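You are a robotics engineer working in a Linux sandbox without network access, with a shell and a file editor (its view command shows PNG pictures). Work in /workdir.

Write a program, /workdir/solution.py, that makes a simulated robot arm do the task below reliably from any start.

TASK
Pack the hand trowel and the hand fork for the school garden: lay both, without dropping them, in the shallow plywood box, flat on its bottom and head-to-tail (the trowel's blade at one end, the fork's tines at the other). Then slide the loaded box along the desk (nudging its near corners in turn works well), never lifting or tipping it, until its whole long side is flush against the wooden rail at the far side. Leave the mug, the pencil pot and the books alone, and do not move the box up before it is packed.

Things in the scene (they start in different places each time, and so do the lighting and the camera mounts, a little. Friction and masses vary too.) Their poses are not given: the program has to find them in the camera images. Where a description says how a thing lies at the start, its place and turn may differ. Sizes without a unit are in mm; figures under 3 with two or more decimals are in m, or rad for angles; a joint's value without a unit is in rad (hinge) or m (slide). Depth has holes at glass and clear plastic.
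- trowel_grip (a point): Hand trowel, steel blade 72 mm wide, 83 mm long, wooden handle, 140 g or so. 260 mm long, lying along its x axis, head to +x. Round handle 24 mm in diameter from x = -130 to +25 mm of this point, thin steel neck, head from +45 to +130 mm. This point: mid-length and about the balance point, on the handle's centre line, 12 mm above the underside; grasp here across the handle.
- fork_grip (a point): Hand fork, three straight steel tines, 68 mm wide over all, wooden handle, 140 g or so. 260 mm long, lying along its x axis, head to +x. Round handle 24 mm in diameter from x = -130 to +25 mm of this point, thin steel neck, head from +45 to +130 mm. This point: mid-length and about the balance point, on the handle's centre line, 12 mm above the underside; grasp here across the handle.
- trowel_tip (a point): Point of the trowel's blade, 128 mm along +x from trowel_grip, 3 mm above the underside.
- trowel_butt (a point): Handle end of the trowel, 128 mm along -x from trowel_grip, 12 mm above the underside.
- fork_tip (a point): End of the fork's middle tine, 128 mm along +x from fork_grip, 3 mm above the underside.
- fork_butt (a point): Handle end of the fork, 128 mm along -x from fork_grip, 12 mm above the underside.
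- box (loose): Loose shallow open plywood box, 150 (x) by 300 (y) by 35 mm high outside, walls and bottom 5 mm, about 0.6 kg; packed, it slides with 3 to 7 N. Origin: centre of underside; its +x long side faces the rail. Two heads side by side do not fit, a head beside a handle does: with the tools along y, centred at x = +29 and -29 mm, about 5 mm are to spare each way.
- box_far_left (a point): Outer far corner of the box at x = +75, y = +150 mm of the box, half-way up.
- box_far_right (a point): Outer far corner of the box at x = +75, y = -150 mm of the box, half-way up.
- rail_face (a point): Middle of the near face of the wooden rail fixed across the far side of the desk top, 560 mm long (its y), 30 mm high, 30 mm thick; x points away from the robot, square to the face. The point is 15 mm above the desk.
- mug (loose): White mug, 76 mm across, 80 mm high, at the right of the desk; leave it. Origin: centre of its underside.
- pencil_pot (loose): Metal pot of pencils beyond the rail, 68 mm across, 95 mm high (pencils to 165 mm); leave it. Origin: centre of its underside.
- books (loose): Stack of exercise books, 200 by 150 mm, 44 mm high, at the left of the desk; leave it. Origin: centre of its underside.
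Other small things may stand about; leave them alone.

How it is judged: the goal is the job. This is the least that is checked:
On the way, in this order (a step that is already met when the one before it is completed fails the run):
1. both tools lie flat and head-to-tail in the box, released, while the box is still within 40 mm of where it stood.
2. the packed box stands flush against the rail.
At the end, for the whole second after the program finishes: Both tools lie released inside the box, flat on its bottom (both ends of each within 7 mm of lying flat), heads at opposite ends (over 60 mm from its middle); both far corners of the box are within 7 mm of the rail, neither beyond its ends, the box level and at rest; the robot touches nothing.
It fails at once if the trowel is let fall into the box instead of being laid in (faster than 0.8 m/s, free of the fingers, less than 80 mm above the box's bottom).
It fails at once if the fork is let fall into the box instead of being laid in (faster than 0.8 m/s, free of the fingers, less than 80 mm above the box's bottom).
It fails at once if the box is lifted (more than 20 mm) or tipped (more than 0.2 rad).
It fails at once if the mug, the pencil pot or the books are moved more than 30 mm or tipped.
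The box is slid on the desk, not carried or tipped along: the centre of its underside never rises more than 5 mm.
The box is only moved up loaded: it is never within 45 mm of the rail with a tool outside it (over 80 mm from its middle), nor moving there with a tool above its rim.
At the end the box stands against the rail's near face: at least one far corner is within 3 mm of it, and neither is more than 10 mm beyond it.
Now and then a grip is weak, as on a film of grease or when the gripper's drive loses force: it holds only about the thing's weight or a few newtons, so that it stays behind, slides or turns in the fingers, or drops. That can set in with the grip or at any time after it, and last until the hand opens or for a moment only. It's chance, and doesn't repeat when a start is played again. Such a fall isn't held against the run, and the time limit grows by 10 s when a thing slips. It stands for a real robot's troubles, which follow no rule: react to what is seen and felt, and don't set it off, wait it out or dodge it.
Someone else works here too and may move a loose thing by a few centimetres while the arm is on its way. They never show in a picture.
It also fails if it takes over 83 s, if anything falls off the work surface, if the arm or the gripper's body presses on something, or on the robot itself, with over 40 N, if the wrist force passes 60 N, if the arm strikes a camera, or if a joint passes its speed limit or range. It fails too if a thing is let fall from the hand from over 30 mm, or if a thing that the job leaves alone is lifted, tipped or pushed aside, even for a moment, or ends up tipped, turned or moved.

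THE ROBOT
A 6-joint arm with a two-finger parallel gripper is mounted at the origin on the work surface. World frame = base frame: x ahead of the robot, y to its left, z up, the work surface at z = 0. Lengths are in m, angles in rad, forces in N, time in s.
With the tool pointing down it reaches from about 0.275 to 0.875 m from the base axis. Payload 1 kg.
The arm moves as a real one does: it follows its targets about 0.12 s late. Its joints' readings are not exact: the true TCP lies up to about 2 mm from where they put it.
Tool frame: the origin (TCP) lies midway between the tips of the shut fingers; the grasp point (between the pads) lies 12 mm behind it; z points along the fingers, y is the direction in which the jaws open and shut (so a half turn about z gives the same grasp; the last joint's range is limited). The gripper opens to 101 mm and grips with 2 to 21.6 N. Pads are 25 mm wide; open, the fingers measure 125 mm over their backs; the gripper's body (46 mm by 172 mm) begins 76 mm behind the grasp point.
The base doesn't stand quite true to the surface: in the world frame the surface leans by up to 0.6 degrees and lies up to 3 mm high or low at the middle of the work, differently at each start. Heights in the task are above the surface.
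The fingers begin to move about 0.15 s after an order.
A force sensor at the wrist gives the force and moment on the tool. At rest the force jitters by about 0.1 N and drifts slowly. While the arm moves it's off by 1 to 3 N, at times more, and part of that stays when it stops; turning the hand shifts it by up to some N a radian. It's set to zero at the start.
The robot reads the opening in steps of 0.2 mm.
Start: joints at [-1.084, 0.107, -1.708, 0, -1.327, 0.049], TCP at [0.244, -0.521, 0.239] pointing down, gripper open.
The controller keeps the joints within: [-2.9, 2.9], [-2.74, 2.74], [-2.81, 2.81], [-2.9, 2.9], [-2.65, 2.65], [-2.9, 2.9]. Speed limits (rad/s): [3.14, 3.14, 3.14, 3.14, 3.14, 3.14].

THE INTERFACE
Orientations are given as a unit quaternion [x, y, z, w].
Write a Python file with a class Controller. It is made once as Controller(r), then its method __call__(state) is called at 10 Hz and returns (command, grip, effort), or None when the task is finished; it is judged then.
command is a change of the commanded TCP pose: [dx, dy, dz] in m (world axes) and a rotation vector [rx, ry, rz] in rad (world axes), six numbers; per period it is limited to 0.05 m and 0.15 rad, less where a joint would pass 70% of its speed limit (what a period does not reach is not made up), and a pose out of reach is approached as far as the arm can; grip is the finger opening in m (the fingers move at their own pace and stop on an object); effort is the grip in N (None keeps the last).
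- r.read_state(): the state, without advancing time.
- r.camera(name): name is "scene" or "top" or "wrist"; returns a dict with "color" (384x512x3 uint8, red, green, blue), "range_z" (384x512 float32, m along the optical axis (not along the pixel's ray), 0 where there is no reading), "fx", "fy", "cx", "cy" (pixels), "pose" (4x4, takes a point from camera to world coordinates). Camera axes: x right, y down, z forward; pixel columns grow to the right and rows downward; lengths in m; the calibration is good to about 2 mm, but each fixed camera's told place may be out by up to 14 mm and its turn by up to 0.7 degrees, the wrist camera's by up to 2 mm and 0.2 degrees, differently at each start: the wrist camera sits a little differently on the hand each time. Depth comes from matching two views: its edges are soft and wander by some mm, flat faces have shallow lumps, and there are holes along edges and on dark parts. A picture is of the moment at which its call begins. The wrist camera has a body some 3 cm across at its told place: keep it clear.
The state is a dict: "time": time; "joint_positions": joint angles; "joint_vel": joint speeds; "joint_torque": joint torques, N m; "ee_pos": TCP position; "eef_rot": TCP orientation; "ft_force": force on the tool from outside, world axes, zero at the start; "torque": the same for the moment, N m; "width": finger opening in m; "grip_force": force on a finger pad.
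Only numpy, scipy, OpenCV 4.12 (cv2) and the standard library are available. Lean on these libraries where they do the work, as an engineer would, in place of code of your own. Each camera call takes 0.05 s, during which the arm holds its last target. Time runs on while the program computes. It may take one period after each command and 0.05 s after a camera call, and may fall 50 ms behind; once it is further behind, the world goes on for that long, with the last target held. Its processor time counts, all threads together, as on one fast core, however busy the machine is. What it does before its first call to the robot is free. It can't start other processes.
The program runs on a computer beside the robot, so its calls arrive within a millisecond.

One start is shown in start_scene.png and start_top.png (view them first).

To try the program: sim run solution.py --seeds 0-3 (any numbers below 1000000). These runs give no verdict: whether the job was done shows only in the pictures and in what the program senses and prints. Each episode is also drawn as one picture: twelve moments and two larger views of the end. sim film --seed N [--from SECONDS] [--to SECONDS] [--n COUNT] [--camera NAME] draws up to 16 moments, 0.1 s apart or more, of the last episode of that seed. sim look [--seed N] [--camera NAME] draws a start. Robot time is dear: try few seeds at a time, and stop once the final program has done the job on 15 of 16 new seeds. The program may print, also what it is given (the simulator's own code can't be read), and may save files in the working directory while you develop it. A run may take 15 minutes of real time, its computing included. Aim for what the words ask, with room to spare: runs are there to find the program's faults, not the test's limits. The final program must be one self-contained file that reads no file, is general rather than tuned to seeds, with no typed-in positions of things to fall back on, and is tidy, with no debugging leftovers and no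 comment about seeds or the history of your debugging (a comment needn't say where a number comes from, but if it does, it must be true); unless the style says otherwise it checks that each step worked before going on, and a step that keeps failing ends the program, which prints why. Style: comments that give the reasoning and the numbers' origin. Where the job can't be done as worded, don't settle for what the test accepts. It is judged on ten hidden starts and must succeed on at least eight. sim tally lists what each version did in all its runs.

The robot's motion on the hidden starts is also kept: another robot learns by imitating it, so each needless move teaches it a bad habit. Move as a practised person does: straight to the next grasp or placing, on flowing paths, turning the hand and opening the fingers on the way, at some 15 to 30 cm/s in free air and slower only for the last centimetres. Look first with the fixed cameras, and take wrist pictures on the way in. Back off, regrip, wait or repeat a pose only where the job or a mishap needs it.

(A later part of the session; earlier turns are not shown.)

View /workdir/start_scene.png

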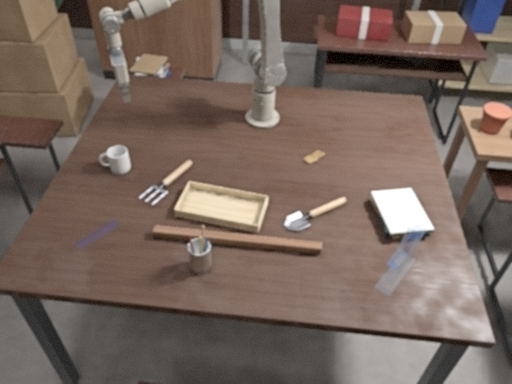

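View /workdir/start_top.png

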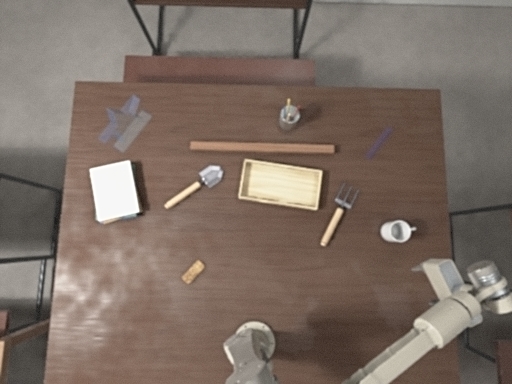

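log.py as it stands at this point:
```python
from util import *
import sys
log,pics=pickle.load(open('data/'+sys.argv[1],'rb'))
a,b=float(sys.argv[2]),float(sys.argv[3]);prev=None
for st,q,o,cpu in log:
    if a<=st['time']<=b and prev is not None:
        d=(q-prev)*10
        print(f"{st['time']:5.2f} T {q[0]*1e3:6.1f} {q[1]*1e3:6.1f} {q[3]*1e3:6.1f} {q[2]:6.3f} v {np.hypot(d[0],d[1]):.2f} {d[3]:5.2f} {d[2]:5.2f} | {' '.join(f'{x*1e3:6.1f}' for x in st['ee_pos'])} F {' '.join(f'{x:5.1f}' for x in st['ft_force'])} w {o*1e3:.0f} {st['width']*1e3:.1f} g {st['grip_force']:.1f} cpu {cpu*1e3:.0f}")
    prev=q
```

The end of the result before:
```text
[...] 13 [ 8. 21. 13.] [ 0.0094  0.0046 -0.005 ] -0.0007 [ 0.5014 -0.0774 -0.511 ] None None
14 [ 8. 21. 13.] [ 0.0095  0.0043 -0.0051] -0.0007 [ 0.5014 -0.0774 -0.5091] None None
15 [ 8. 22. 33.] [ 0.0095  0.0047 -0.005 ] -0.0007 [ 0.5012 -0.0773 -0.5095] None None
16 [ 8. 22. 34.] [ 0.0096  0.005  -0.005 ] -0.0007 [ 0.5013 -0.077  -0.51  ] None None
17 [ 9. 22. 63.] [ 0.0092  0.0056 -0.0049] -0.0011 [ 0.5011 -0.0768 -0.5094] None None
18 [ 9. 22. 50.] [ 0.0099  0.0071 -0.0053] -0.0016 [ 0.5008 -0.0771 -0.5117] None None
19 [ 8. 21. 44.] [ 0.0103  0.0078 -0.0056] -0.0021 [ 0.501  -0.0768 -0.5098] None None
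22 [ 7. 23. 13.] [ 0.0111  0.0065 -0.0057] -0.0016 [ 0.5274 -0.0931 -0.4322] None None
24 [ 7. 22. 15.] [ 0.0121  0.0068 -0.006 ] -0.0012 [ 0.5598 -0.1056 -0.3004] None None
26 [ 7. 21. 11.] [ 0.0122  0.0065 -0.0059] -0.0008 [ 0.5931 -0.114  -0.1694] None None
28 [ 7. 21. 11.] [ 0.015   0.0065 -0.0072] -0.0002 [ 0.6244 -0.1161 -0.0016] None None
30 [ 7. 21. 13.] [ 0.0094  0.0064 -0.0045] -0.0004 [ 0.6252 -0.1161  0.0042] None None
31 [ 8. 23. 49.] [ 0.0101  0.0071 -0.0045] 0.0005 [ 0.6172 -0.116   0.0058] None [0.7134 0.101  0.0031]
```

```bash
cd /workdir; cat solution.py devtail.py > dev.py; sim run dev.py --seeds 3
```

```text
seed 3: ran (27.42 s, 0.12 s of it while the program computed)
  peaks (forces smoothed over 0.04 s; joint_speed as a share of its limit): {'wrist_N': 17.1, 'joint_speed': 0.27}; upsets: ['trowel was moved 25 mm at 0.7 s']
  printed:
     15.7 s  both tools lie flat and head-to-tail in the box
     26.0 s  giving up: the wrist camera does not show the box and the rail
    run_8222816293.pkl
    tools in box [([0.0274, -0.001, 1.565], 0.0165, -0.001), ([-0.0273, -0.0007, -1.574], 0.0164, -0.005)] {0: [-0.017, 0.033], 'box': [-0.003, 0.011], 1: [-0.0, 0.009]}
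seed 3 drawn, picture: /workdir/pics/film_8_3.png
1 run
```

```bash
cd /workdir; python3 log.py run_8222816293.pkl 0 30
```

View /workdir/pics/film_8_3.png

```text
 0.28 T  258.6 -508.9  219.0 -1.078 v 0.12 -0.12  0.37 |  244.8 -520.5  238.3 F  -0.9   0.5  -0.1 w 60 100.8 g 0.0 cpu 0
 0.38 T  272.8 -497.7  207.6 -1.023 v 0.18 -0.11  0.55 |  249.1 -518.9  234.5 F  -0.6  -0.6  -0.2 w 60 97.7 g 0.0 cpu 0
 0.47 T  289.8 -484.1  196.3 -0.956 v 0.22 -0.11  0.67 |  257.5 -511.0  222.3 F  -0.7  -2.2   0.2 w 60 85.1 g 0.0 cpu 1
 0.57 T  306.9 -470.6  185.0 -0.890 v 0.22 -0.11  0.67 |  270.5 -499.1  208.9 F  -1.5   0.7   1.0 w 60 71.3 g 0.0 cpu 0
 0.68 T  323.9 -457.0  173.7 -0.823 v 0.22 -0.11  0.67 |  287.3 -486.3  198.1 F  -0.2   1.0   0.1 w 60 61.6 g 0.0 cpu 0
 0.78 T  338.4 -440.4  162.7 -0.758 v 0.22 -0.11  0.65 |  304.4 -472.8  186.9 F  -0.7  -0.6  -1.3 w 60 60.3 g 0.0 cpu 63
 0.93 T  353.0 -423.8  151.7 -0.694 v 0.22 -0.11  0.65 |  323.8 -455.6  172.5 F  -0.6   0.0  -0.6 w 60 60.1 g 0.0 cpu 0
 1.02 T  367.5 -407.2  140.8 -0.629 v 0.22 -0.11  0.65 |  336.8 -444.3  165.7 F  -0.3   1.2   0.5 w 60 60.1 g 0.0 cpu 0
 1.12 T  382.1 -390.6  129.8 -0.564 v 0.22 -0.11  0.65 |  350.2 -427.3  154.0 F  -0.6  -0.1  -1.5 w 60 60.1 g 0.0 cpu 53
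 1.27 T  396.7 -374.0  118.8 -0.499 v 0.22 -0.11  0.65 |  367.0 -406.8  140.5 F  -1.2   0.3  -0.5 w 60 60.1 g 0.0 cpu 0
 1.38 T  411.3 -357.5  107.9 -0.434 v 0.22 -0.11  0.65 |  380.6 -395.2  133.3 F  -0.4  -0.5   1.8 w 60 60.1 g 0.0 cpu 0
 1.48 T  425.6 -340.9   96.8 -0.368 v 0.22 -0.11  0.66 |  393.9 -378.6  121.7 F   0.8  -0.2  -0.3 w 60 60.1 g 0.0 cpu 49
 1.62 T  437.9 -326.7   85.8 -0.311 v 0.19 -0.11  0.57 |  410.4 -357.8  107.9 F  -2.0  -0.2   0.3 w 60 60.1 g 0.0 cpu 0
 1.73 T  447.0 -316.1   74.7 -0.269 v 0.14 -0.11  0.42 |  424.3 -346.1  100.5 F   2.4  -0.4   1.8 w 60 60.1 g 0.0 cpu 1
 1.82 T  453.0 -309.0   63.4 -0.242 v 0.09 -0.11  0.27 |  435.4 -331.5   88.8 F  -0.2  -0.5   0.2 w 60 60.1 g 0.0 cpu 68
 1.98 T  455.6 -306.0   51.4 -0.230 v 0.04 -0.12  0.12 |  445.6 -316.8   74.5 F  -0.8  -0.1   0.1 w 60 60.1 g 0.0 cpu 0
 2.08 T  455.6 -306.0   39.4 -0.230 v 0.00 -0.12  0.00 |  453.1 -312.7   66.8 F  -0.3   0.7   0.7 w 60 60.1 g 0.0 cpu 1
 2.17 T  455.6 -306.0   28.2 -0.230 v 0.00 -0.11  0.00 |  454.6 -308.2   53.9 F  -0.6   0.8  -0.9 w 60 60.1 g 0.0 cpu 0
 2.27 T  455.6 -306.0   19.1 -0.230 v 0.00 -0.09  0.00 |  454.4 -306.8   41.0 F   0.6   0.8  -0.5 w 60 60.1 g 0.0 cpu 0
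 2.38 T  455.6 -306.0   11.9 -0.230 v 0.00 -0.07  0.00 |  454.7 -307.0   30.0 F  -0.3   0.2   0.1 w 60 60.1 g 0.0 cpu 0
 2.48 T  455.6 -306.0    6.7 -0.230 v 0.00 -0.05  0.00 |  454.5 -306.8   20.4 F  -0.2  -0.1  -0.3 w 60 60.1 g 0.0 cpu 0
 2.58 T  455.6 -306.0    3.5 -0.230 v 0.00 -0.03  0.00 |  454.6 -306.7   13.1 F  -0.6  -0.1  -0.7 w 60 60.1 g 0.0 cpu 0
 2.67 T  455.6 -306.0    2.5 -0.230 v 0.00 -0.01  0.00 |  454.9 -306.8    7.9 F  -0.1   0.3  -1.0 w 60 60.1 g 0.0 cpu 0
 2.77 T  455.6 -306.0    2.5 -0.230 v 0.00  0.00  0.00 |  454.9 -306.6    4.5 F  -0.0  -0.1  -0.2 w 0 60.1 g 0.0 cpu 0
 2.88 T  455.6 -306.0    2.5 -0.230 v 0.00  0.00  0.00 |  455.0 -306.6    3.1 F  -0.3  -0.3  -0.3 w 0 60.1 g 0.0 cpu 0
 2.98 T  455.6 -306.0    2.5 -0.230 v 0.00  0.00  0.00 |  455.3 -306.7    3.2 F  -0.3  -0.1  -0.2 w 0 57.0 g 0.0 cpu 0
 3.08 T  455.6 -306.0    2.5 -0.230 v 0.00  0.00  0.00 |  455.3 -306.7    3.1 F  -0.6  -0.3   0.1 w 0 44.4 g 0.0 cpu 0
 3.17 T  455.6 -306.0    2.5 -0.230 v 0.00  0.00  0.00 |  455.2 -306.6    3.1 F  -0.4   0.3  -0.1 w 0 30.4 g 0.0 cpu 0
 3.27 T  455.6 -306.0    2.5 -0.230 v 0.00  0.00  0.00 |  455.2 -306.6    3.0 F  -0.3   0.1  -0.0 w 0 23.5 g 21.6 cpu 0
 3.38 T  455.6 -306.0   10.0 -0.230 v 0.00  0.08  0.00 |  455.2 -306.6    3.0 F  -0.2  -0.1   0.3 w 0 23.5 g 21.6 cpu 0
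 3.48 T  455.6 -306.0   24.6 -0.230 v 0.00  0.15  0.00 |  455.1 -306.5    3.0 F   0.6  -0.2  -1.6 w 0 23.5 g 21.6 cpu 0
 3.58 T  455.6 -306.0   43.5 -0.230 v 0.00  0.19  0.00 |  451.4 -304.2    6.5 F  -1.7   0.9  -2.5 w 0 23.5 g 21.6 cpu 52
 3.73 T  457.0 -301.8   62.4 -0.205 v 0.04  0.19  0.25 |  455.6 -306.7   25.5 F   1.6  -0.3  -1.1 w 0 23.5 g 21.6 cpu 0
 3.83 T  459.7 -293.4   76.3 -0.154 v 0.09  0.14  0.51 |  452.1 -304.6   39.5 F  -1.0   0.5  -2.5 w 0 23.5 g 21.6 cpu 0
 3.92 T  463.8 -280.8   84.2 -0.079 v 0.13  0.08  0.76 |  455.5 -302.3   58.7 F   0.5   0.3   0.0 w 0 23.5 g 21.6 cpu 54
 4.08 T  468.8 -265.7   85.5  0.012 v 0.16  0.01  0.91 |  461.0 -294.2   78.1 F  -0.1  -1.2  -0.8 w 0 23.5 g 21.6 cpu 0
 4.17 T  473.7 -250.5   85.5  0.103 v 0.16  0.00  0.91 |  461.6 -282.5   82.2 F  -0.6   0.6  -2.1 w 0 23.5 g 21.6 cpu 0
 4.28 T  478.7 -235.4   85.5  0.194 v 0.16  0.00  0.91 |  468.6 -269.5   86.6 F   1.1  -0.4  -0.6 w 0 23.5 g 21.6 cpu 46
 4.42 T  483.6 -220.2   85.5  0.285 v 0.16  0.00  0.91 |  473.2 -250.4   86.0 F  -0.6  -0.1  -1.6 w 0 23.5 g 21.6 cpu 0
 4.53 T  488.6 -205.0   85.5  0.375 v 0.16  0.00  0.91 |  477.2 -238.0   86.0 F  -0.7   1.1  -1.5 w 0 23.5 g 21.6 cpu 0
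 4.62 T  493.6 -189.9   85.5  0.466 v 0.16  0.00  0.91 |  482.3 -223.4   86.3 F  -1.8  -0.2  -1.1 w 0 23.5 g 21.6 cpu 36
 4.78 T  498.5 -174.8   85.5  0.557 v 0.16  0.00  0.91 |  488.1 -204.9   86.2 F  -1.3  -0.7  -2.0 w 0 23.5 g 21.6 cpu 0
 4.88 T  503.4 -159.7   85.5  0.648 v 0.16  0.00  0.91 |  492.3 -192.5   86.2 F  -0.1   1.8  -2.5 w 0 23.5 g 21.6 cpu 0
 4.97 T  508.3 -144.5   85.5  0.739 v 0.16  0.00  0.91 |  497.0 -178.0   86.2 F  -1.3  -0.3  -1.7 w 0 23.5 g 21.6 cpu 58
 5.12 T  513.2 -129.3   85.5  0.830 v 0.16  0.00  0.91 |  502.9 -159.7   86.3 F  -0.4  -1.1  -1.6 w 0 23.5 g 21.6 cpu 0
 5.22 T  517.9 -114.8   85.5  0.916 v 0.15  0.00  0.87 |  506.7 -147.0   86.2 F  -0.7  -2.5  -1.3 w 0 23.5 g 21.6 cpu 0
 5.33 T  521.5 -103.7   85.5  0.983 v 0.12  0.00  0.67 |  511.1 -132.5   86.1 F  -0.0  -1.4  -1.4 w 0 23.5 g 21.6 cpu 38
 5.47 T  524.1  -95.9   78.0  1.029 v 0.08 -0.08  0.47 |  516.3 -114.8   85.9 F  -1.1  -0.1  -2.1 w 0 23.5 g 21.6 cpu 0
 5.58 T  525.6  -91.5   65.2  1.056 v 0.05 -0.13  0.26 |  519.7 -105.7   85.4 F  -0.3   0.2  -0.8 w 0 23.5 g 21.6 cpu 1
 5.67 T  525.6  -90.8   53.2  1.061 v 0.01 -0.12  0.05 |  523.7  -98.1   80.3 F  -0.5  -0.4  -0.2 w 0 23.5 g 21.6 cpu 41
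 5.83 T  525.6  -90.8   41.2  1.061 v 0.00 -0.12  0.00 |  523.5  -92.0   64.9 F  -1.4   0.0  -2.0 w 0 23.5 g 21.6 cpu 0
 5.92 T  525.6  -90.8   30.8  1.061 v 0.00 -0.10  0.00 |  526.8  -91.8   56.0 F  -0.7   0.7  -1.3 w 0 23.5 g 21.6 cpu 0
 6.03 T  525.6  -90.8   22.5  1.061 v 0.00 -0.08  0.00 |  525.4  -91.7   43.7 F  -1.4  -0.7  -1.9 w 0 23.5 g 21.6 cpu 0
 6.12 T  525.6  -90.8   16.2  1.061 v 0.00 -0.06  0.00 |  523.9  -91.4   31.8 F  -0.9  -1.1  -2.3 w 0 23.5 g 21.6 cpu 0
 6.22 T  525.6  -90.8   11.8  1.061 v 0.00 -0.04  0.00 |  524.7  -91.6   23.7 F  -1.4  -0.3  -2.0 w 0 23.5 g 21.6 cpu 1
 6.33 T  525.6  -90.8    9.5  1.061 v 0.00 -0.02  0.00 |  525.1  -91.5   17.5 F  -1.1  -0.1  -1.7 w 0 23.5 g 21.6 cpu 0
 6.42 T  525.6  -90.8    9.5  1.061 v 0.00  0.00  0.00 |  524.9  -91.4   12.9 F  -0.5  -0.4  -2.1 w 0 23.5 g 21.6 cpu 0
 6.53 T  525.6  -90.8    9.5  1.061 v 0.00  0.00  0.00 |  525.0  -91.4   10.4 F  -1.1  -0.2  -1.9 w 42 23.5 g 21.6 cpu 0
 6.62 T  525.6  -90.8    9.5  1.061 v 0.00  0.00  0.00 |  525.1  -91.4   10.0 F  -0.9   0.1  -1.5 w 42 23.5 g 21.6 cpu 0
 6.72 T  525.6  -90.8    9.5  1.061 v 0.00  0.00  0.00 |  525.6  -91.4   10.4 F  -0.7   0.1  -0.3 w 42 26.6 g 0.0 cpu 0
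 6.83 T  525.6  -90.8   17.0  1.061 v 0.00  0.07  0.00 |  526.3  -91.5   10.8 F  -0.6  -0.3  -0.4 w 42 38.3 g 0.0 cpu 0
 6.92 T  525.6  -90.8   32.0  1.061 v 0.00  0.15  0.00 |  525.2  -91.4   10.4 F  -0.4  -0.2  -0.8 w 42 41.6 g 0.0 cpu 0
 7.03 T  525.6  -90.8   47.5  1.061 v 0.00  0.15  0.00 |  523.2  -91.1   15.6 F  -0.0  -1.0  -1.5 w 42 42.0 g 0.0 cpu 0
 7.12 T  524.8  -83.7   66.4  1.051 v 0.07  0.19 -0.10 |  523.1  -91.1   28.9 F  -0.1  -0.1  -2.0 w 42 42.0 g 0.0 cpu 52
 7.28 T  523.1  -69.6   85.3  1.031 v 0.14  0.19 -0.20 |  527.6  -91.3   50.6 F   0.8  -1.0  -0.6 w 42 42.0 g 0.0 cpu 0
 7.38 T  520.5  -48.4  103.2  1.001 v 0.21  0.18 -0.30 |  521.1  -84.3   62.4 F  -2.3  -0.8  -1.2 w 42 42.0 g 0.0 cpu 0
 7.47 T  517.4  -23.0  115.1  0.966 v 0.26  0.12 -0.36 |  522.7  -71.9   83.0 F   0.6  -0.4   0.8 w 42 42.0 g 0.0 cpu 0
 7.58 T  514.3    2.5  121.0  0.930 v 0.26  0.06 -0.36 |  520.6  -51.8  100.9 F  -0.8  -0.5  -0.6 w 42 42.0 g 0.0 cpu 0
 7.67 T  511.2   27.9  121.0  0.895 v 0.26  0.00 -0.36 |  519.2  -27.5  115.1 F  -1.3  -1.7   0.6 w 42 42.0 g 0.0 cpu 0
 7.78 T  508.1   53.3  121.0  0.859 v 0.26  0.00 -0.36 |  516.4   -2.0  122.5 F  -1.5  -2.3   0.3 w 42 42.0 g 0.0 cpu 1
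 7.88 T  505.1   78.7  121.0  0.823 v 0.26  0.00 -0.36 |  512.6   23.5  123.4 F  -1.0  -1.5   1.4 w 42 42.0 g 0.0 cpu 0
 7.97 T  502.0  104.2  121.0  0.788 v 0.26  0.00 -0.36 |  508.7   48.9  123.0 F  -1.7   0.2  -0.3 w 42 42.0 g 0.0 cpu 0
 8.07 T  498.9  129.6  121.0  0.752 v 0.26  0.00 -0.36 |  505.7   74.3  123.0 F   0.4  -0.7   0.3 w 42 42.0 g 0.0 cpu 85
 8.22 T  495.8  155.0  121.0  0.717 v 0.26  0.00 -0.36 |  500.5  104.0  122.5 F  -1.4  -1.4  -0.1 w 42 42.0 g 0.0 cpu 0
 8.32 T  492.7  180.4  113.5  0.681 v 0.26 -0.08 -0.36 |  498.0  125.9  122.3 F  -0.5   0.0   0.5 w 42 42.0 g 0.0 cpu 0
 8.43 T  489.9  205.5  113.5  0.641 v 0.25  0.00 -0.40 |  495.8  150.0  122.2 F  -0.6  -2.4   0.8 w 60 42.0 g 0.0 cpu 74
 8.57 T  487.0  230.6  106.0  0.601 v 0.25 -0.08 -0.40 |  490.1  179.5  114.8 F  -0.5  -1.9  -0.4 w 60 42.0 g 0.0 cpu 0
 8.68 T  484.2  255.7   96.4  0.561 v 0.25 -0.10 -0.40 |  488.9  201.5  113.8 F  -0.5   0.4   1.1 w 60 45.1 g 0.0 cpu 0
 8.78 T  481.5  279.4   86.8  0.523 v 0.24 -0.10 -0.39 |  488.1  226.2  109.7 F  -0.7   0.3   0.5 w 60 56.5 g 0.0 cpu 74
 8.93 T  479.4  297.6   77.1  0.493 v 0.18 -0.10 -0.30 |  481.3  254.5   96.4 F  -1.0  -2.3  -0.3 w 60 59.8 g 0.0 cpu 1
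 9.03 T  478.0  310.2   67.4  0.472 v 0.13 -0.10 -0.21 |  481.9  275.7   89.9 F   1.6   1.7  -0.0 w 60 60.1 g 0.0 cpu 0
 9.12 T  476.4  317.1   57.3  0.462 v 0.07 -0.10 -0.10 |  478.9  293.4   79.8 F   0.2  -0.5  -0.9 w 60 60.1 g 0.0 cpu 68
 9.28 T  476.2  317.9   45.3  0.461 v 0.01 -0.12 -0.01 |  475.5  308.8   67.1 F  -1.9  -0.8  -0.5 w 60 60.1 g 0.0 cpu 0
 9.38 T  476.2  317.9   33.4  0.461 v 0.00 -0.12  0.00 |  477.3  316.0   60.3 F  -1.2   1.2   0.6 w 60 60.1 g 0.0 cpu 2
 9.47 T  476.2  317.9   23.6  0.461 v 0.00 -0.10  0.00 |  476.4  317.4   48.3 F  -0.8  -0.8   0.2 w 60 60.1 g 0.0 cpu 0
 9.57 T  476.2  317.9   15.8  0.461 v 0.00 -0.08  0.00 |  476.0  317.4   36.0 F  -0.6  -0.6   0.6 w 60 60.1 g 0.0 cpu 0
 9.68 T  476.2  317.9   10.0  0.461 v 0.00 -0.06  0.00 |  475.9  317.0   25.5 F  -0.8  -0.9   0.1 w 60 60.1 g 0.0 cpu 0
 9.78 T  476.2  317.9    6.2  0.461 v 0.00 -0.04  0.00 |  475.7  317.1   17.3 F  -0.8   0.2  -0.0 w 60 60.1 g 0.0 cpu 0
 9.88 T  476.2  317.9    4.5  0.461 v 0.00 -0.02  0.00 |  475.8  317.2   11.3 F  -0.6  -0.3  -0.4 w 60 60.1 g 0.0 cpu 1
 9.97 T  476.2  317.9    4.5  0.461 v 0.00  0.00  0.00 |  475.7  317.2    7.3 F  -0.6  -0.1  -0.8 w 0 60.1 g 0.0 cpu 0
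10.07 T  476.2  317.9    4.5  0.461 v 0.00  0.00  0.00 |  475.7  317.3    5.3 F  -0.3   0.4  -0.5 w 0 60.1 g 0.0 cpu 0
10.18 T  476.2  317.9    4.5  0.461 v 0.00  0.00  0.00 |  475.8  317.5    5.1 F  -0.8  -0.0  -0.2 w 0 57.0 g 0.0 cpu 0
10.28 T  476.2  317.9    4.5  0.461 v 0.00  0.00  0.00 |  476.0  317.6    5.2 F  -0.4  -0.2  -0.3 w 0 44.4 g 0.0 cpu 0
10.38 T  476.2  317.9    4.5  0.461 v 0.00  0.00  0.00 |  475.7  317.5    5.0 F  -0.7  -0.2  -0.3 w 0 30.4 g 0.0 cpu 0
10.47 T  476.2  317.9    4.5  0.461 v 0.00  0.00  0.00 |  475.8  317.5    5.0 F  -0.9  -0.2  -0.3 w 0 23.5 g 21.6 cpu 0
10.57 T  476.2  317.9   12.0  0.461 v 0.00  0.08  0.00 |  475.7  317.5    5.0 F  -0.8  -0.0  -0.1 w 0 23.5 g 21.6 cpu 0
10.68 T  476.2  317.9   26.6  0.461 v 0.00  0.15  0.00 |  475.6  317.4    5.0 F  -0.3   0.4  -1.8 w 0 23.5 g 21.6 cpu 0
10.78 T  476.2  317.9   45.5  0.461 v 0.00  0.19  0.00 |  472.3  315.0    8.5 F  -1.6  -0.2  -3.8 w 0 23.5 g 21.6 cpu 34
10.93 T  476.2  314.0   63.8  0.435 v 0.04  0.18 -0.27 |  476.2  317.9   27.7 F   0.4   1.0  -1.1 w 0 23.5 g 21.6 cpu 0
11.03 T  476.2  306.1   76.2  0.381 v 0.08  0.12 -0.53 |  473.0  315.5   41.5 F  -2.2  -0.5  -1.6 w 0 23.5 g 21.6 cpu 0
11.12 T  476.1  294.2   82.6  0.302 v 0.12  0.06 -0.80 |  474.8  314.3   60.7 F  -0.3   1.7  -2.4 w 0 23.5 g 21.6 cpu 47
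11.28 T  476.1  280.0   82.8  0.206 v 0.14  0.00 -0.96 |  477.7  307.3   79.0 F   0.0   1.6  -1.5 w 0 23.5 g 21.6 cpu 1
11.38 T  476.0  265.7   82.8  0.111 v 0.14  0.00 -0.96 |  475.3  295.7   82.5 F  -0.6   0.4  -0.7 w 0 23.5 g 21.6 cpu 0
11.47 T  476.0  251.5   82.8  0.015 v 0.14  0.00 -0.96 |  476.4  282.9   84.7 F  -1.4   0.8  -1.4 w 0 23.5 g 21.6 cpu 33
11.62 T  475.9  237.2   82.8 -0.081 v 0.14  0.00 -0.96 |  475.5  265.3   83.9 F   0.0   0.9  -2.3 w 0 23.5 g 21.6 cpu 0
11.72 T  475.9  223.0   82.8 -0.176 v 0.14  0.00 -0.96 |  475.7  253.5   84.6 F  -0.1   0.7  -1.5 w 0 23.5 g 21.6 cpu 0
11.82 T  475.8  208.8   82.8 -0.272 v 0.14  0.00 -0.96 |  475.6  239.8   84.5 F  -0.4   0.6  -2.6 w 0 23.5 g 21.6 cpu 41
11.97 T  475.8  194.5   82.8 -0.367 v 0.14  0.00 -0.96 |  475.6  222.8   84.4 F  -0.3   1.3  -2.5 w 0 23.5 g 21.6 cpu 0
12.07 T  475.8  180.3   82.8 -0.463 v 0.14  0.00 -0.96 |  475.8  210.7   85.0 F  -0.1  -0.9  -1.8 w 0 23.5 g 21.6 cpu 0
12.18 T  475.7  166.1   82.8 -0.559 v 0.14  0.00 -0.96 |  475.5  197.1   84.7 F  -0.7   0.3  -0.6 w 0 23.5 g 21.6 cpu 36
12.32 T  475.7  151.8   82.8 -0.654 v 0.14  0.00 -0.96 |  475.6  180.2   84.7 F   0.0   1.4  -1.2 w 0 23.5 g 21.6 cpu 0
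12.43 T  475.7  137.6   82.8 -0.750 v 0.14  0.00 -0.96 |  475.9  167.9   85.2 F   0.2  -0.1  -2.0 w 0 23.5 g 21.6 cpu 0
12.53 T  475.7  123.3   83.0 -0.845 v 0.14  0.00 -0.95 |  475.6  154.5   85.0 F  -0.4  -0.6  -0.5 w 0 23.5 g 21.6 cpu 56
12.68 T  475.8  109.0   83.0 -0.940 v 0.14  0.00 -0.95 |  475.6  137.6   84.9 F   0.1   1.9  -1.4 w 0 23.5 g 21.6 cpu 0
12.78 T  475.8   94.7   83.0 -1.036 v 0.14  0.00 -0.95 |  476.0  125.1   85.5 F   0.5  -0.5  -1.6 w 0 23.5 g 21.6 cpu 0
12.88 T  475.9   80.4   83.0 -1.131 v 0.14  0.00 -0.95 |  475.8  111.6   85.3 F  -0.2   0.3  -1.3 w 0 23.5 g 21.6 cpu 54
13.03 T  476.0   66.1   83.0 -1.227 v 0.14  0.00 -0.95 |  475.9   94.7   85.2 F   0.7   1.2  -1.1 w 0 23.5 g 21.6 cpu 0
13.12 T  476.0   51.8   83.0 -1.322 v 0.14  0.00 -0.95 |  476.3   82.1   85.7 F  -0.4  -1.1  -0.6 w 0 23.5 g 21.6 cpu 0
13.22 T  476.2   37.4   83.3 -1.418 v 0.14  0.00 -0.95 |  476.1   68.6   85.5 F  -1.2   0.2  -1.4 w 0 23.5 g 21.6 cpu 36
13.38 T  476.3   23.1   83.3 -1.513 v 0.14  0.00 -0.95 |  476.2   51.8   85.4 F   1.1   0.3  -0.0 w 0 23.5 g 21.6 cpu 0
13.47 T  476.4    8.8   83.3 -1.608 v 0.14  0.00 -0.95 |  476.6   39.1   85.9 F   1.3  -0.8  -1.3 w 0 23.5 g 21.6 cpu 0
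13.57 T  476.6   -5.6   83.6 -1.703 v 0.14  0.00 -0.95 |  476.6   25.6   85.9 F  -1.0  -0.2  -3.5 w 0 23.5 g 21.6 cpu 52
13.72 T  476.8  -20.0   83.6 -1.799 v 0.14  0.00 -0.95 |  476.7    8.7   85.8 F  -0.4   0.7  -2.1 w 0 23.5 g 21.6 cpu 0
13.82 T  476.9  -34.3   83.6 -1.894 v 0.14  0.00 -0.95 |  477.0   -4.0   86.1 F   1.0  -2.2  -1.0 w 0 23.5 g 21.6 cpu 1
13.93 T  477.2  -46.1   83.6 -1.973 v 0.12  0.00 -0.79 |  476.2  -17.5   85.8 F  -0.2   0.2  -2.1 w 0 23.5 g 21.6 cpu 60
14.07 T  477.4  -54.7   76.1 -2.031 v 0.09 -0.08 -0.58 |  476.1  -34.3   85.6 F  -1.6   0.7  -0.8 w 0 23.5 g 21.6 cpu 0
14.18 T  477.5  -60.1   66.5 -2.067 v 0.05 -0.10 -0.36 |  476.8  -44.7   85.4 F   0.2  -1.6  -0.8 w 0 23.5 g 21.6 cpu 1
14.28 T  477.9  -62.2   54.5 -2.082 v 0.02 -0.12 -0.15 |  478.2  -53.1   80.2 F   0.4   0.3  -1.1 w 0 23.5 g 21.6 cpu 58
14.43 T  477.9  -62.2   42.5 -2.082 v 0.00 -0.12  0.00 |  477.3  -60.2   68.5 F  -0.5  -0.2  -0.8 w 0 23.5 g 21.6 cpu 0
14.53 T  477.9  -62.2   31.9 -2.082 v 0.00 -0.11  0.00 |  480.4  -62.4   59.2 F   1.3  -0.0  -1.2 w 0 23.5 g 21.6 cpu 0
14.62 T  477.9  -62.2   23.2 -2.082 v 0.00 -0.09  0.00 |  477.6  -62.3   45.3 F   0.4  -0.5  -1.5 w 0 23.5 g 21.6 cpu 0
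14.72 T  477.9  -62.2   16.5 -2.082 v 0.00 -0.07  0.00 |  476.5  -62.5   33.4 F  -0.5  -0.5  -1.2 w 0 23.5 g 21.6 cpu 1
14.82 T  477.9  -62.2   11.8 -2.082 v 0.00 -0.05  0.00 |  477.3  -62.6   24.8 F  -0.0  -0.5  -1.3 w 0 23.5 g 21.6 cpu 0
14.93 T  477.9  -62.2    9.2 -2.082 v 0.00 -0.03  0.00 |  477.3  -62.6   17.8 F  -0.2  -0.7  -1.6 w 0 23.5 g 21.6 cpu 0
15.03 T  477.9  -62.2    9.2 -2.082 v 0.00  0.00  0.00 |  477.2  -62.7   12.9 F  -0.2  -0.9  -2.0 w 0 23.5 g 21.6 cpu 0
15.12 T  477.9  -62.2    9.2 -2.082 v 0.00  0.00  0.00 |  477.3  -62.8   10.2 F   0.2  -0.7  -0.8 w 42 23.5 g 21.6 cpu 0
15.22 T  477.9  -62.2    9.2 -2.082 v 0.00  0.00  0.00 |  478.0  -62.8   10.1 F  -0.2  -0.4  -0.4 w 42 23.5 g 21.6 cpu 0
15.32 T  477.9  -62.2    9.2 -2.082 v 0.00  0.00  0.00 |  478.1  -62.9   10.1 F  -0.1  -0.3   0.0 w 42 26.6 g 0.0 cpu 0
15.43 T  477.9  -62.2   16.7 -2.082 v 0.00  0.08  0.00 |  478.4  -62.9   10.3 F   0.4  -0.2  -0.1 w 42 38.3 g 0.0 cpu 0
15.53 T  477.9  -62.2   31.7 -2.082 v 0.00  0.15  0.00 |  477.6  -62.9   10.2 F   0.9  -0.3  -0.8 w 42 41.6 g 0.0 cpu 0
15.62 T  477.9  -62.2   47.1 -2.082 v 0.00  0.15  0.00 |  475.0  -62.7   15.0 F   0.9  -0.1  -0.9 w 42 42.0 g 0.0 cpu 0
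15.72 T  475.3  -69.3   66.0 -2.082 v 0.07  0.19 -0.00 |  475.2  -62.7   28.4 F   0.5  -0.8  -0.5 w 42 42.0 g 0.0 cpu 93
15.93 T  470.0  -83.3   84.9 -2.082 v 0.15  0.19 -0.00 |  478.4  -63.3   49.9 F   2.0  -0.4  -1.5 w 101 42.0 g 0.0 cpu 0
16.02 T  462.2 -104.4   98.5 -2.082 v 0.22  0.14 -0.00 |  470.4  -68.9   60.8 F  -1.0  -0.5  -2.3 w 101 42.0 g 0.0 cpu 0
16.12 T  452.8 -129.7  104.6 -2.082 v 0.27  0.06  0.01 |  470.3  -82.3   82.1 F   0.1   0.0  -0.3 w 101 45.1 g 0.0 cpu 44
16.27 T  443.5 -155.0  103.1 -2.081 v 0.27 -0.01  0.01 |  462.3 -105.0   98.8 F   2.0   1.4   0.1 w 101 64.5 g 0.0 cpu 0
16.38 T  434.1 -180.4   94.2 -2.081 v 0.27 -0.09  0.01 |  453.4 -127.1  103.6 F  -1.0  -2.0   0.9 w 101 78.8 g 0.0 cpu 0
16.48 T  426.3 -201.6   83.2 -2.082 v 0.23 -0.11 -0.01 |  446.4 -151.6  104.8 F  -0.1  -0.5   0.1 w 101 93.1 g 0.0 cpu 47
16.62 T  420.5 -217.3   72.2 -2.083 v 0.17 -0.11 -0.01 |  433.1 -180.1   94.6 F  -0.8   1.6   0.3 w 101 100.3 g 0.0 cpu 0
16.73 T  416.8 -227.3   61.1 -2.083 v 0.11 -0.11 -0.01 |  428.7 -200.0   87.3 F   0.4  -2.7   1.0 w 101 100.8 g 0.0 cpu 0
16.82 T  415.8 -231.8   49.1 -2.084 v 0.05 -0.12 -0.01 |  421.5 -214.6   75.4 F   0.4  -0.4  -1.8 w 101 100.8 g 0.0 cpu 46
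16.98 T  415.8 -231.8   38.5 -2.084 v 0.00 -0.11  0.00 |  415.7 -227.0   61.2 F  -0.6   0.3   0.1 w 101 100.8 g 0.0 cpu 0
17.07 T  415.8 -231.8   30.0 -2.084 v 0.00 -0.09  0.00 |  417.6 -232.3   52.7 F   0.7  -0.7   0.7 w 101 100.8 g 0.0 cpu 1
17.18 T  415.8 -231.8   23.4 -2.084 v 0.00 -0.07  0.00 |  415.3 -231.6   40.6 F   0.6   0.7  -1.5 w 101 100.8 g 0.0 cpu 0
17.27 T  415.8 -231.8   18.8 -2.084 v 0.00 -0.05  0.00 |  414.8 -231.7   31.2 F   0.5  -1.2  -1.5 w 101 100.8 g 0.0 cpu 0
17.38 T  415.8 -231.8   16.2 -2.084 v 0.00 -0.03  0.00 |  415.4 -232.1   24.8 F   0.7  -1.1  -0.4 w 101 100.8 g 0.0 cpu 0
17.48 T  417.3 -229.2   16.2 -2.084 v 0.03 -0.00  0.00 |  415.2 -232.0   19.9 F   0.4  -0.5  -0.7 w 101 100.8 g 0.0 cpu 3
17.57 T  420.2 -223.9   16.1 -2.084 v 0.06 -0.00  0.00 |  415.2 -232.0   17.1 F  -0.1  -0.3  -0.5 w 101 100.8 g 0.0 cpu 0
17.68 T  425.7 -217.1   16.1 -2.076 v 0.09 -0.00  0.09 |  416.5 -230.2   16.6 F   0.2  -1.3   0.1 w 101 100.8 g 0.0 cpu 0
17.77 T  434.0 -211.6   16.3 -2.046 v 0.10  0.00  0.29 |  419.4 -225.5   16.7 F   0.8  -0.2  -0.0 w 101 100.8 g 0.0 cpu 0
17.88 T  442.2 -205.9   16.4 -2.017 v 0.10  0.00  0.29 |  422.8 -219.1   15.8 F  -3.1  -2.5   1.0 w 101 100.8 g 2.7 cpu 0
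17.98 T  450.3 -199.9   16.6 -1.988 v 0.10  0.00  0.29 |  430.8 -214.7   15.9 F  -0.0  -2.9  -1.0 w 101 100.8 g 1.2 cpu 0
18.07 T  458.1 -193.7   16.7 -1.958 v 0.10  0.00  0.29 |  439.4 -207.6   16.0 F  -1.7  -2.1  -0.5 w 101 100.8 g 1.4 cpu 0
18.18 T  465.7 -187.3   16.9 -1.929 v 0.10  0.00  0.29 |  447.8 -201.9   16.1 F   0.2  -4.2  -1.1 w 101 100.8 g 1.4 cpu 0
18.27 T  473.2 -180.6   17.0 -1.900 v 0.10  0.00  0.29 |  455.9 -195.1   16.2 F  -0.5  -2.0  -1.3 w 101 100.8 g 1.2 cpu 0
18.38 T  480.5 -173.7   17.1 -1.871 v 0.10  0.00  0.29 |  463.5 -188.6   16.3 F  -1.4  -2.2  -1.3 w 101 100.8 g 1.2 cpu 0
18.48 T  487.5 -166.7   17.3 -1.841 v 0.10  0.00  0.29 |  471.0 -181.8   16.5 F  -0.9  -1.9  -1.7 w 101 100.8 g 1.1 cpu 0
18.57 T  493.7 -160.2   17.4 -1.815 v 0.09  0.00  0.26 |  478.3 -174.9   16.6 F   0.0  -2.2  -2.3 w 101 100.8 g 1.1 cpu 0
18.68 T  498.2 -155.2   17.5 -1.796 v 0.07  0.00  0.20 |  485.3 -167.9   16.8 F  -0.6  -1.9  -2.6 w 101 100.8 g 1.0 cpu 0
18.77 T  500.9 -152.0   17.6 -1.783 v 0.04  0.00  0.12 |  491.6 -161.4   17.0 F  -0.3  -2.3  -2.6 w 101 100.8 g 1.0 cpu 0
18.88 T  502.2 -150.5   17.6 -1.778 v 0.02  0.00  0.06 |  496.6 -156.3   17.4 F  -0.3  -1.5  -2.4 w 101 100.8 g 1.0 cpu 0
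18.98 T  503.5 -149.0   17.6 -1.772 v 0.02  0.00  0.06 |  499.6 -153.0   17.5 F  -0.2  -1.9  -1.9 w 101 100.8 g 1.0 cpu 0
19.07 T  503.7 -148.8   17.6 -1.771 v 0.00  0.00  0.01 |  501.2 -151.2   17.6 F  -0.0  -2.3  -2.3 w 101 100.8 g 1.0 cpu 0
19.18 T  503.7 -148.8   17.6 -1.771 v 0.00  0.00  0.00 |  502.4 -149.9   17.7 F  -0.1  -2.4  -2.3 w 101 100.8 g 1.0 cpu 0
19.27 T  503.7 -148.8   17.6 -1.771 v 0.00  0.00  0.00 |  502.8 -149.5   17.9 F  -0.5  -2.0  -2.0 w 101 100.8 g 1.0 cpu 0
19.38 T  501.8 -156.1   17.9 -1.771 v 0.08  0.00  0.00 |  502.8 -149.5   17.9 F  -0.5  -2.2  -1.8 w 101 100.8 g 1.0 cpu 0
19.48 T  500.1 -163.3   17.9 -1.771 v 0.07  0.00  0.00 |  502.8 -149.6   17.9 F  -0.0  -1.3  -1.7 w 101 100.8 g 0.7 cpu 0
19.57 T  500.1 -163.3   25.4 -1.771 v 0.00  0.07  0.00 |  503.7 -154.3   19.5 F   0.9   0.4   0.5 w 101 100.8 g 0.0 cpu 42
19.73 T  500.1 -163.3   40.4 -1.771 v 0.00  0.15  0.00 |  500.2 -162.8   19.3 F   0.4  -0.6  -0.3 w 101 100.8 g 0.0 cpu 0
19.82 T  498.7 -160.5   59.3 -1.743 v 0.03  0.19  0.28 |  497.8 -162.7   23.8 F   1.0  -1.4  -1.3 w 101 100.8 g 0.0 cpu 1
19.93 T  496.1 -154.9   78.2 -1.686 v 0.06  0.19  0.57 |  498.7 -163.2   38.2 F  -0.7  -1.2  -0.3 w 101 100.8 g 0.0 cpu 46
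20.07 T  492.1 -146.5   94.7 -1.600 v 0.09  0.17  0.85 |  501.3 -161.9   62.6 F   2.1  -0.4  -0.4 w 101 100.8 g 0.0 cpu 0
20.18 T  487.4 -136.4  105.2 -1.498 v 0.11  0.11  1.02 |  494.0 -155.8   74.9 F  -1.0  -0.6  -3.1 w 101 100.8 g 0.0 cpu 0
20.27 T  482.6 -126.4  109.2 -1.395 v 0.11  0.04  1.02 |  494.2 -149.2   94.0 F   0.4  -0.4   0.3 w 101 100.8 g 0.0 cpu 44
20.43 T  477.8 -116.3  109.2 -1.293 v 0.11  0.00  1.02 |  489.5 -137.8  108.1 F   0.5  -1.5  -0.2 w 101 100.8 g 0.0 cpu 0
20.52 T  473.0 -106.2  109.2 -1.190 v 0.11  0.00  1.02 |  483.6 -128.5  110.4 F   0.1   0.2   0.7 w 101 100.8 g 0.0 cpu 0
20.62 T  468.3  -96.1  109.2 -1.088 v 0.11  0.00  1.02 |  479.7 -119.3  111.9 F   0.2  -0.3  -1.0 w 101 100.8 g 0.0 cpu 47
20.77 T  463.5  -85.9  109.2 -0.986 v 0.11  0.00  1.02 |  473.5 -107.3  111.4 F  -0.1  -1.5  -0.9 w 101 100.8 g 0.0 cpu 0
20.88 T  458.7  -75.8  109.2 -0.883 v 0.11  0.00  1.02 |  469.4  -98.2  111.7 F   0.0   1.2   0.7 w 101 100.8 g 0.0 cpu 0
20.98 T  453.8  -65.7  109.2 -0.781 v 0.11  0.00  1.02 |  464.8  -88.7  111.7 F   0.6   0.4  -0.6 w 101 100.8 g 0.0 cpu 46
21.12 T  448.9  -55.5  109.2 -0.679 v 0.11  0.00  1.02 |  459.4  -76.8  111.8 F   0.9  -0.3  -0.2 w 101 100.8 g 0.0 cpu 2
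21.23 T  444.0  -45.4  101.7 -0.577 v 0.11 -0.08  1.02 |  455.1  -67.7  111.9 F   0.1   1.2  -0.4 w 101 100.8 g 0.0 cpu 1
21.32 T  439.1  -35.3   92.8 -0.474 v 0.11 -0.09  1.02 |  450.8  -58.1  111.6 F  -0.4   0.9  -1.1 w 101 100.8 g 0.0 cpu 45
21.48 T  434.2  -25.4   83.9 -0.373 v 0.11 -0.09  1.01 |  444.2  -46.4  103.9 F   0.2   0.4   0.6 w 101 100.8 g 0.0 cpu 0
21.57 T  430.4  -17.7   74.9 -0.295 v 0.09 -0.09  0.78 |  441.7  -37.3   97.7 F  -0.6   1.1   0.7 w 101 100.8 g 0.0 cpu 0
21.68 T  427.8  -12.4   65.8 -0.239 v 0.06 -0.09  0.56 |  436.1  -27.9   88.3 F  -1.1   0.3   0.6 w 101 100.8 g 0.0 cpu 29
21.82 T  426.2   -9.3   56.6 -0.207 v 0.04 -0.09  0.33 |  431.0  -18.7   77.8 F  -1.0  -1.3   0.3 w 101 100.8 g 0.0 cpu 0
21.93 T  425.9   -8.6   45.0 -0.200 v 0.01 -0.12  0.07 |  430.9  -13.8   71.6 F  -0.2   1.3   0.5 w 101 100.8 g 0.0 cpu 1
22.02 T  425.9   -8.6   35.3 -0.200 v 0.00 -0.10  0.00 |  428.4  -10.6   61.5 F  -0.7   0.4  -0.7 w 101 100.8 g 0.0 cpu 0
22.12 T  425.9   -8.6   27.6 -0.200 v 0.00 -0.08  0.00 |  427.5   -9.5   49.6 F   0.3  -0.9  -0.7 w 101 100.8 g 0.0 cpu 0
22.23 T  425.9   -8.6   21.9 -0.200 v 0.00 -0.06  0.00 |  425.7   -9.3   38.0 F  -0.4  -0.2  -0.9 w 101 100.8 g 0.0 cpu 0
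22.32 T  425.9   -8.6   18.2 -0.200 v 0.00 -0.04  0.00 |  425.5   -9.3   29.5 F  -1.0   0.8  -0.0 w 101 100.8 g 0.0 cpu 0
22.43 T  425.9   -8.6   16.7 -0.200 v 0.00 -0.02  0.00 |  425.5   -9.3   23.4 F  -0.3   0.1   0.1 w 101 100.8 g 0.0 cpu 0
22.52 T  428.8   -9.2   16.7 -0.200 v 0.03  0.00  0.00 |  425.3   -9.2   19.3 F   0.2  -0.3   0.1 w 101 100.8 g 0.0 cpu 2
22.62 T  434.7  -10.4   16.7 -0.200 v 0.06  0.00  0.00 |  425.4   -9.2   17.4 F  -0.3   0.2  -0.2 w 101 100.8 g 0.0 cpu 0
22.73 T  443.2  -12.9   16.8 -0.190 v 0.09  0.00  0.10 |  426.6   -9.3   16.2 F  -0.5   0.3  -0.1 w 101 100.8 g 0.0 cpu 0
22.82 T  452.2  -17.4   16.9 -0.158 v 0.10  0.00  0.32 |  432.7  -10.5   16.5 F  -0.9  -0.4   0.0 w 101 100.8 g 0.0 cpu 0
22.93 T  461.3  -21.5   16.9 -0.126 v 0.10  0.00  0.32 |  440.8  -12.7   17.0 F  -1.1   1.4   2.0 w 101 100.8 g 1.2 cpu 0
23.02 T  470.5  -25.4   17.2 -0.094 v 0.10  0.00  0.32 |  445.3  -17.0   16.3 F  -4.4   0.8   4.9 w 101 100.8 g 2.5 cpu 1
23.12 T  479.8  -29.0   17.5 -0.062 v 0.10  0.00  0.32 |  454.6  -21.0   16.3 F  -4.2   0.9   4.3 w 101 100.8 g 2.3 cpu 0
23.23 T  489.3  -32.2   17.7 -0.030 v 0.10  0.00  0.32 |  464.0  -25.0   16.3 F  -3.9   0.8   4.0 w 101 100.8 g 2.1 cpu 0
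23.32 T  498.8  -35.2   17.9  0.001 v 0.10  0.00  0.31 |  472.9  -28.7   16.4 F  -4.3  -0.1   4.2 w 101 100.8 g 2.3 cpu 0
23.43 T  508.8  -35.4   18.1  0.005 v 0.10  0.00  0.04 |  482.4  -32.1   16.5 F  -3.6   0.3   3.4 w 101 100.8 g 2.2 cpu 0
23.52 T  518.6  -35.4   18.3  0.005 v 0.10  0.00  0.00 |  491.8  -35.1   16.6 F  -5.0   0.1   4.2 w 101 100.8 g 2.4 cpu 0
23.62 T  526.1  -35.4   18.5  0.005 v 0.08  0.00 -0.00 |  502.6  -35.9   16.7 F  -4.4   0.1   3.7 w 101 100.8 g 2.3 cpu 0
23.73 T  531.2  -35.3   18.4  0.005 v 0.05 -0.00 -0.00 |  514.3  -35.9   16.8 F  -3.1   0.4   1.0 w 101 100.8 g 1.6 cpu 0
23.82 T  534.7  -35.3   18.2  0.005 v 0.03 -0.00 -0.00 |  522.5  -36.1   16.9 F  -2.7   0.7   0.7 w 101 100.8 g 1.5 cpu 0
23.93 T  538.2  -35.3   18.1  0.005 v 0.03 -0.00  0.00 |  527.7  -36.2   16.9 F  -3.6   1.1   0.8 w 101 100.8 g 1.7 cpu 0
24.02 T  541.7  -35.3   17.8  0.005 v 0.03 -0.00  0.00 |  532.2  -36.2   17.0 F  -2.3   1.0  -0.4 w 101 100.8 g 1.4 cpu 0
24.12 T  545.2  -35.3   17.6  0.005 v 0.03 -0.00  0.00 |  535.7  -36.1   17.0 F  -3.5   0.6  -0.7 w 101 100.8 g 1.5 cpu 0
24.23 T  548.7  -35.2   17.6  0.005 v 0.03  0.00  0.00 |  536.9  -35.9   17.1 F  -6.9   0.5   2.1 w 101 100.8 g 3.1 cpu 0
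24.32 T  548.7  -35.2   17.6  0.005 v 0.00  0.00  0.00 |  536.8  -35.9   17.2 F -10.7   0.8   6.1 w 101 100.8 g 5.2 cpu 0
24.43 T  548.7  -35.2   17.6  0.005 v 0.00  0.00  0.00 |  536.7  -35.8   17.2 F -14.0   0.8   9.7 w 101 100.8 g 6.9 cpu 0
24.52 T  541.2  -35.4   17.6  0.005 v 0.07  0.00  0.00 |  536.7  -35.9   17.2 F -14.3   0.7  10.0 w 101 100.8 g 7.1 cpu 0
24.62 T  528.6  -35.8   17.6  0.005 v 0.13  0.00  0.00 |  536.7  -35.9   17.3 F -13.6   0.8   9.2 w 101 100.8 g 7.0 cpu 0
24.73 T  523.5  -35.9   25.1  0.005 v 0.05  0.08  0.00 |  536.9  -35.9   17.1 F  -7.1   0.2   2.3 w 101 100.8 g 3.5 cpu 0
24.82 T  523.5  -35.9   40.1  0.005 v 0.00  0.15  0.00 |  535.0  -35.8   19.4 F  -0.3   0.8  -1.5 w 101 100.8 g 0.0 cpu 0
24.93 T  523.5  -35.9   59.0  0.005 v 0.00  0.19  0.00 |  529.1  -35.9   27.5 F   0.2   0.2  -0.5 w 101 100.8 g 0.0 cpu 0
25.02 T  530.3  -32.7   77.9  0.005 v 0.07  0.19  0.00 |  524.9  -36.1   39.4 F   0.2   0.6  -0.3 w 101 100.8 g 0.0 cpu 1
25.12 T  543.9  -26.3   96.8  0.005 v 0.15  0.19  0.00 |  524.8  -36.0   57.3 F  -1.1   0.9  -1.6 w 101 100.8 g 0.0 cpu 0
25.23 T  564.2  -16.7  115.7  0.005 v 0.22  0.19  0.00 |  530.7  -33.8   76.1 F  -0.4   0.1  -0.9 w 101 100.8 g 0.0 cpu 0
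25.32 T  583.7   -7.5  134.6  0.005 v 0.22  0.19  0.00 |  543.0  -28.1   95.0 F  -0.8   0.2   1.0 w 101 100.8 g 0.0 cpu 0
25.43 T  597.8   -0.9  147.8  0.005 v 0.16  0.13  0.00 |  562.2  -19.4  114.4 F  -0.9   1.1   0.6 w 101 100.8 g 0.0 cpu 0
25.52 T  606.5    3.2  154.9  0.005 v 0.10  0.07  0.00 |  581.5  -10.4  132.8 F   0.8  -0.0   0.8 w 101 100.8 g 0.0 cpu 0
25.62 T  609.1    4.4  155.6  0.005 v 0.03  0.01  0.00 |  596.8   -3.2  147.2 F   0.9  -0.1   1.3 w 101 100.8 g 0.0 cpu 0
25.73 T  609.1    4.4  155.6  0.005 v 0.00  0.00  0.00 |  606.1    1.3  155.0 F   0.1   0.7   0.4 w 101 100.8 g 0.0 cpu 58
25.88 T  609.1    4.4  155.6  0.005 v 0.00  0.00  0.00 |  608.3    3.4  155.6 F  -0.5   0.2   0.1 w 101 100.8 g 0.0 cpu 57
26.02 T  609.1    4.4  155.6  0.005 v 0.00  0.00  0.00 |  607.8    3.5  155.1 F  -0.2   0.3  -0.6 w 101 100.8 g 0.0 cpu 41
```

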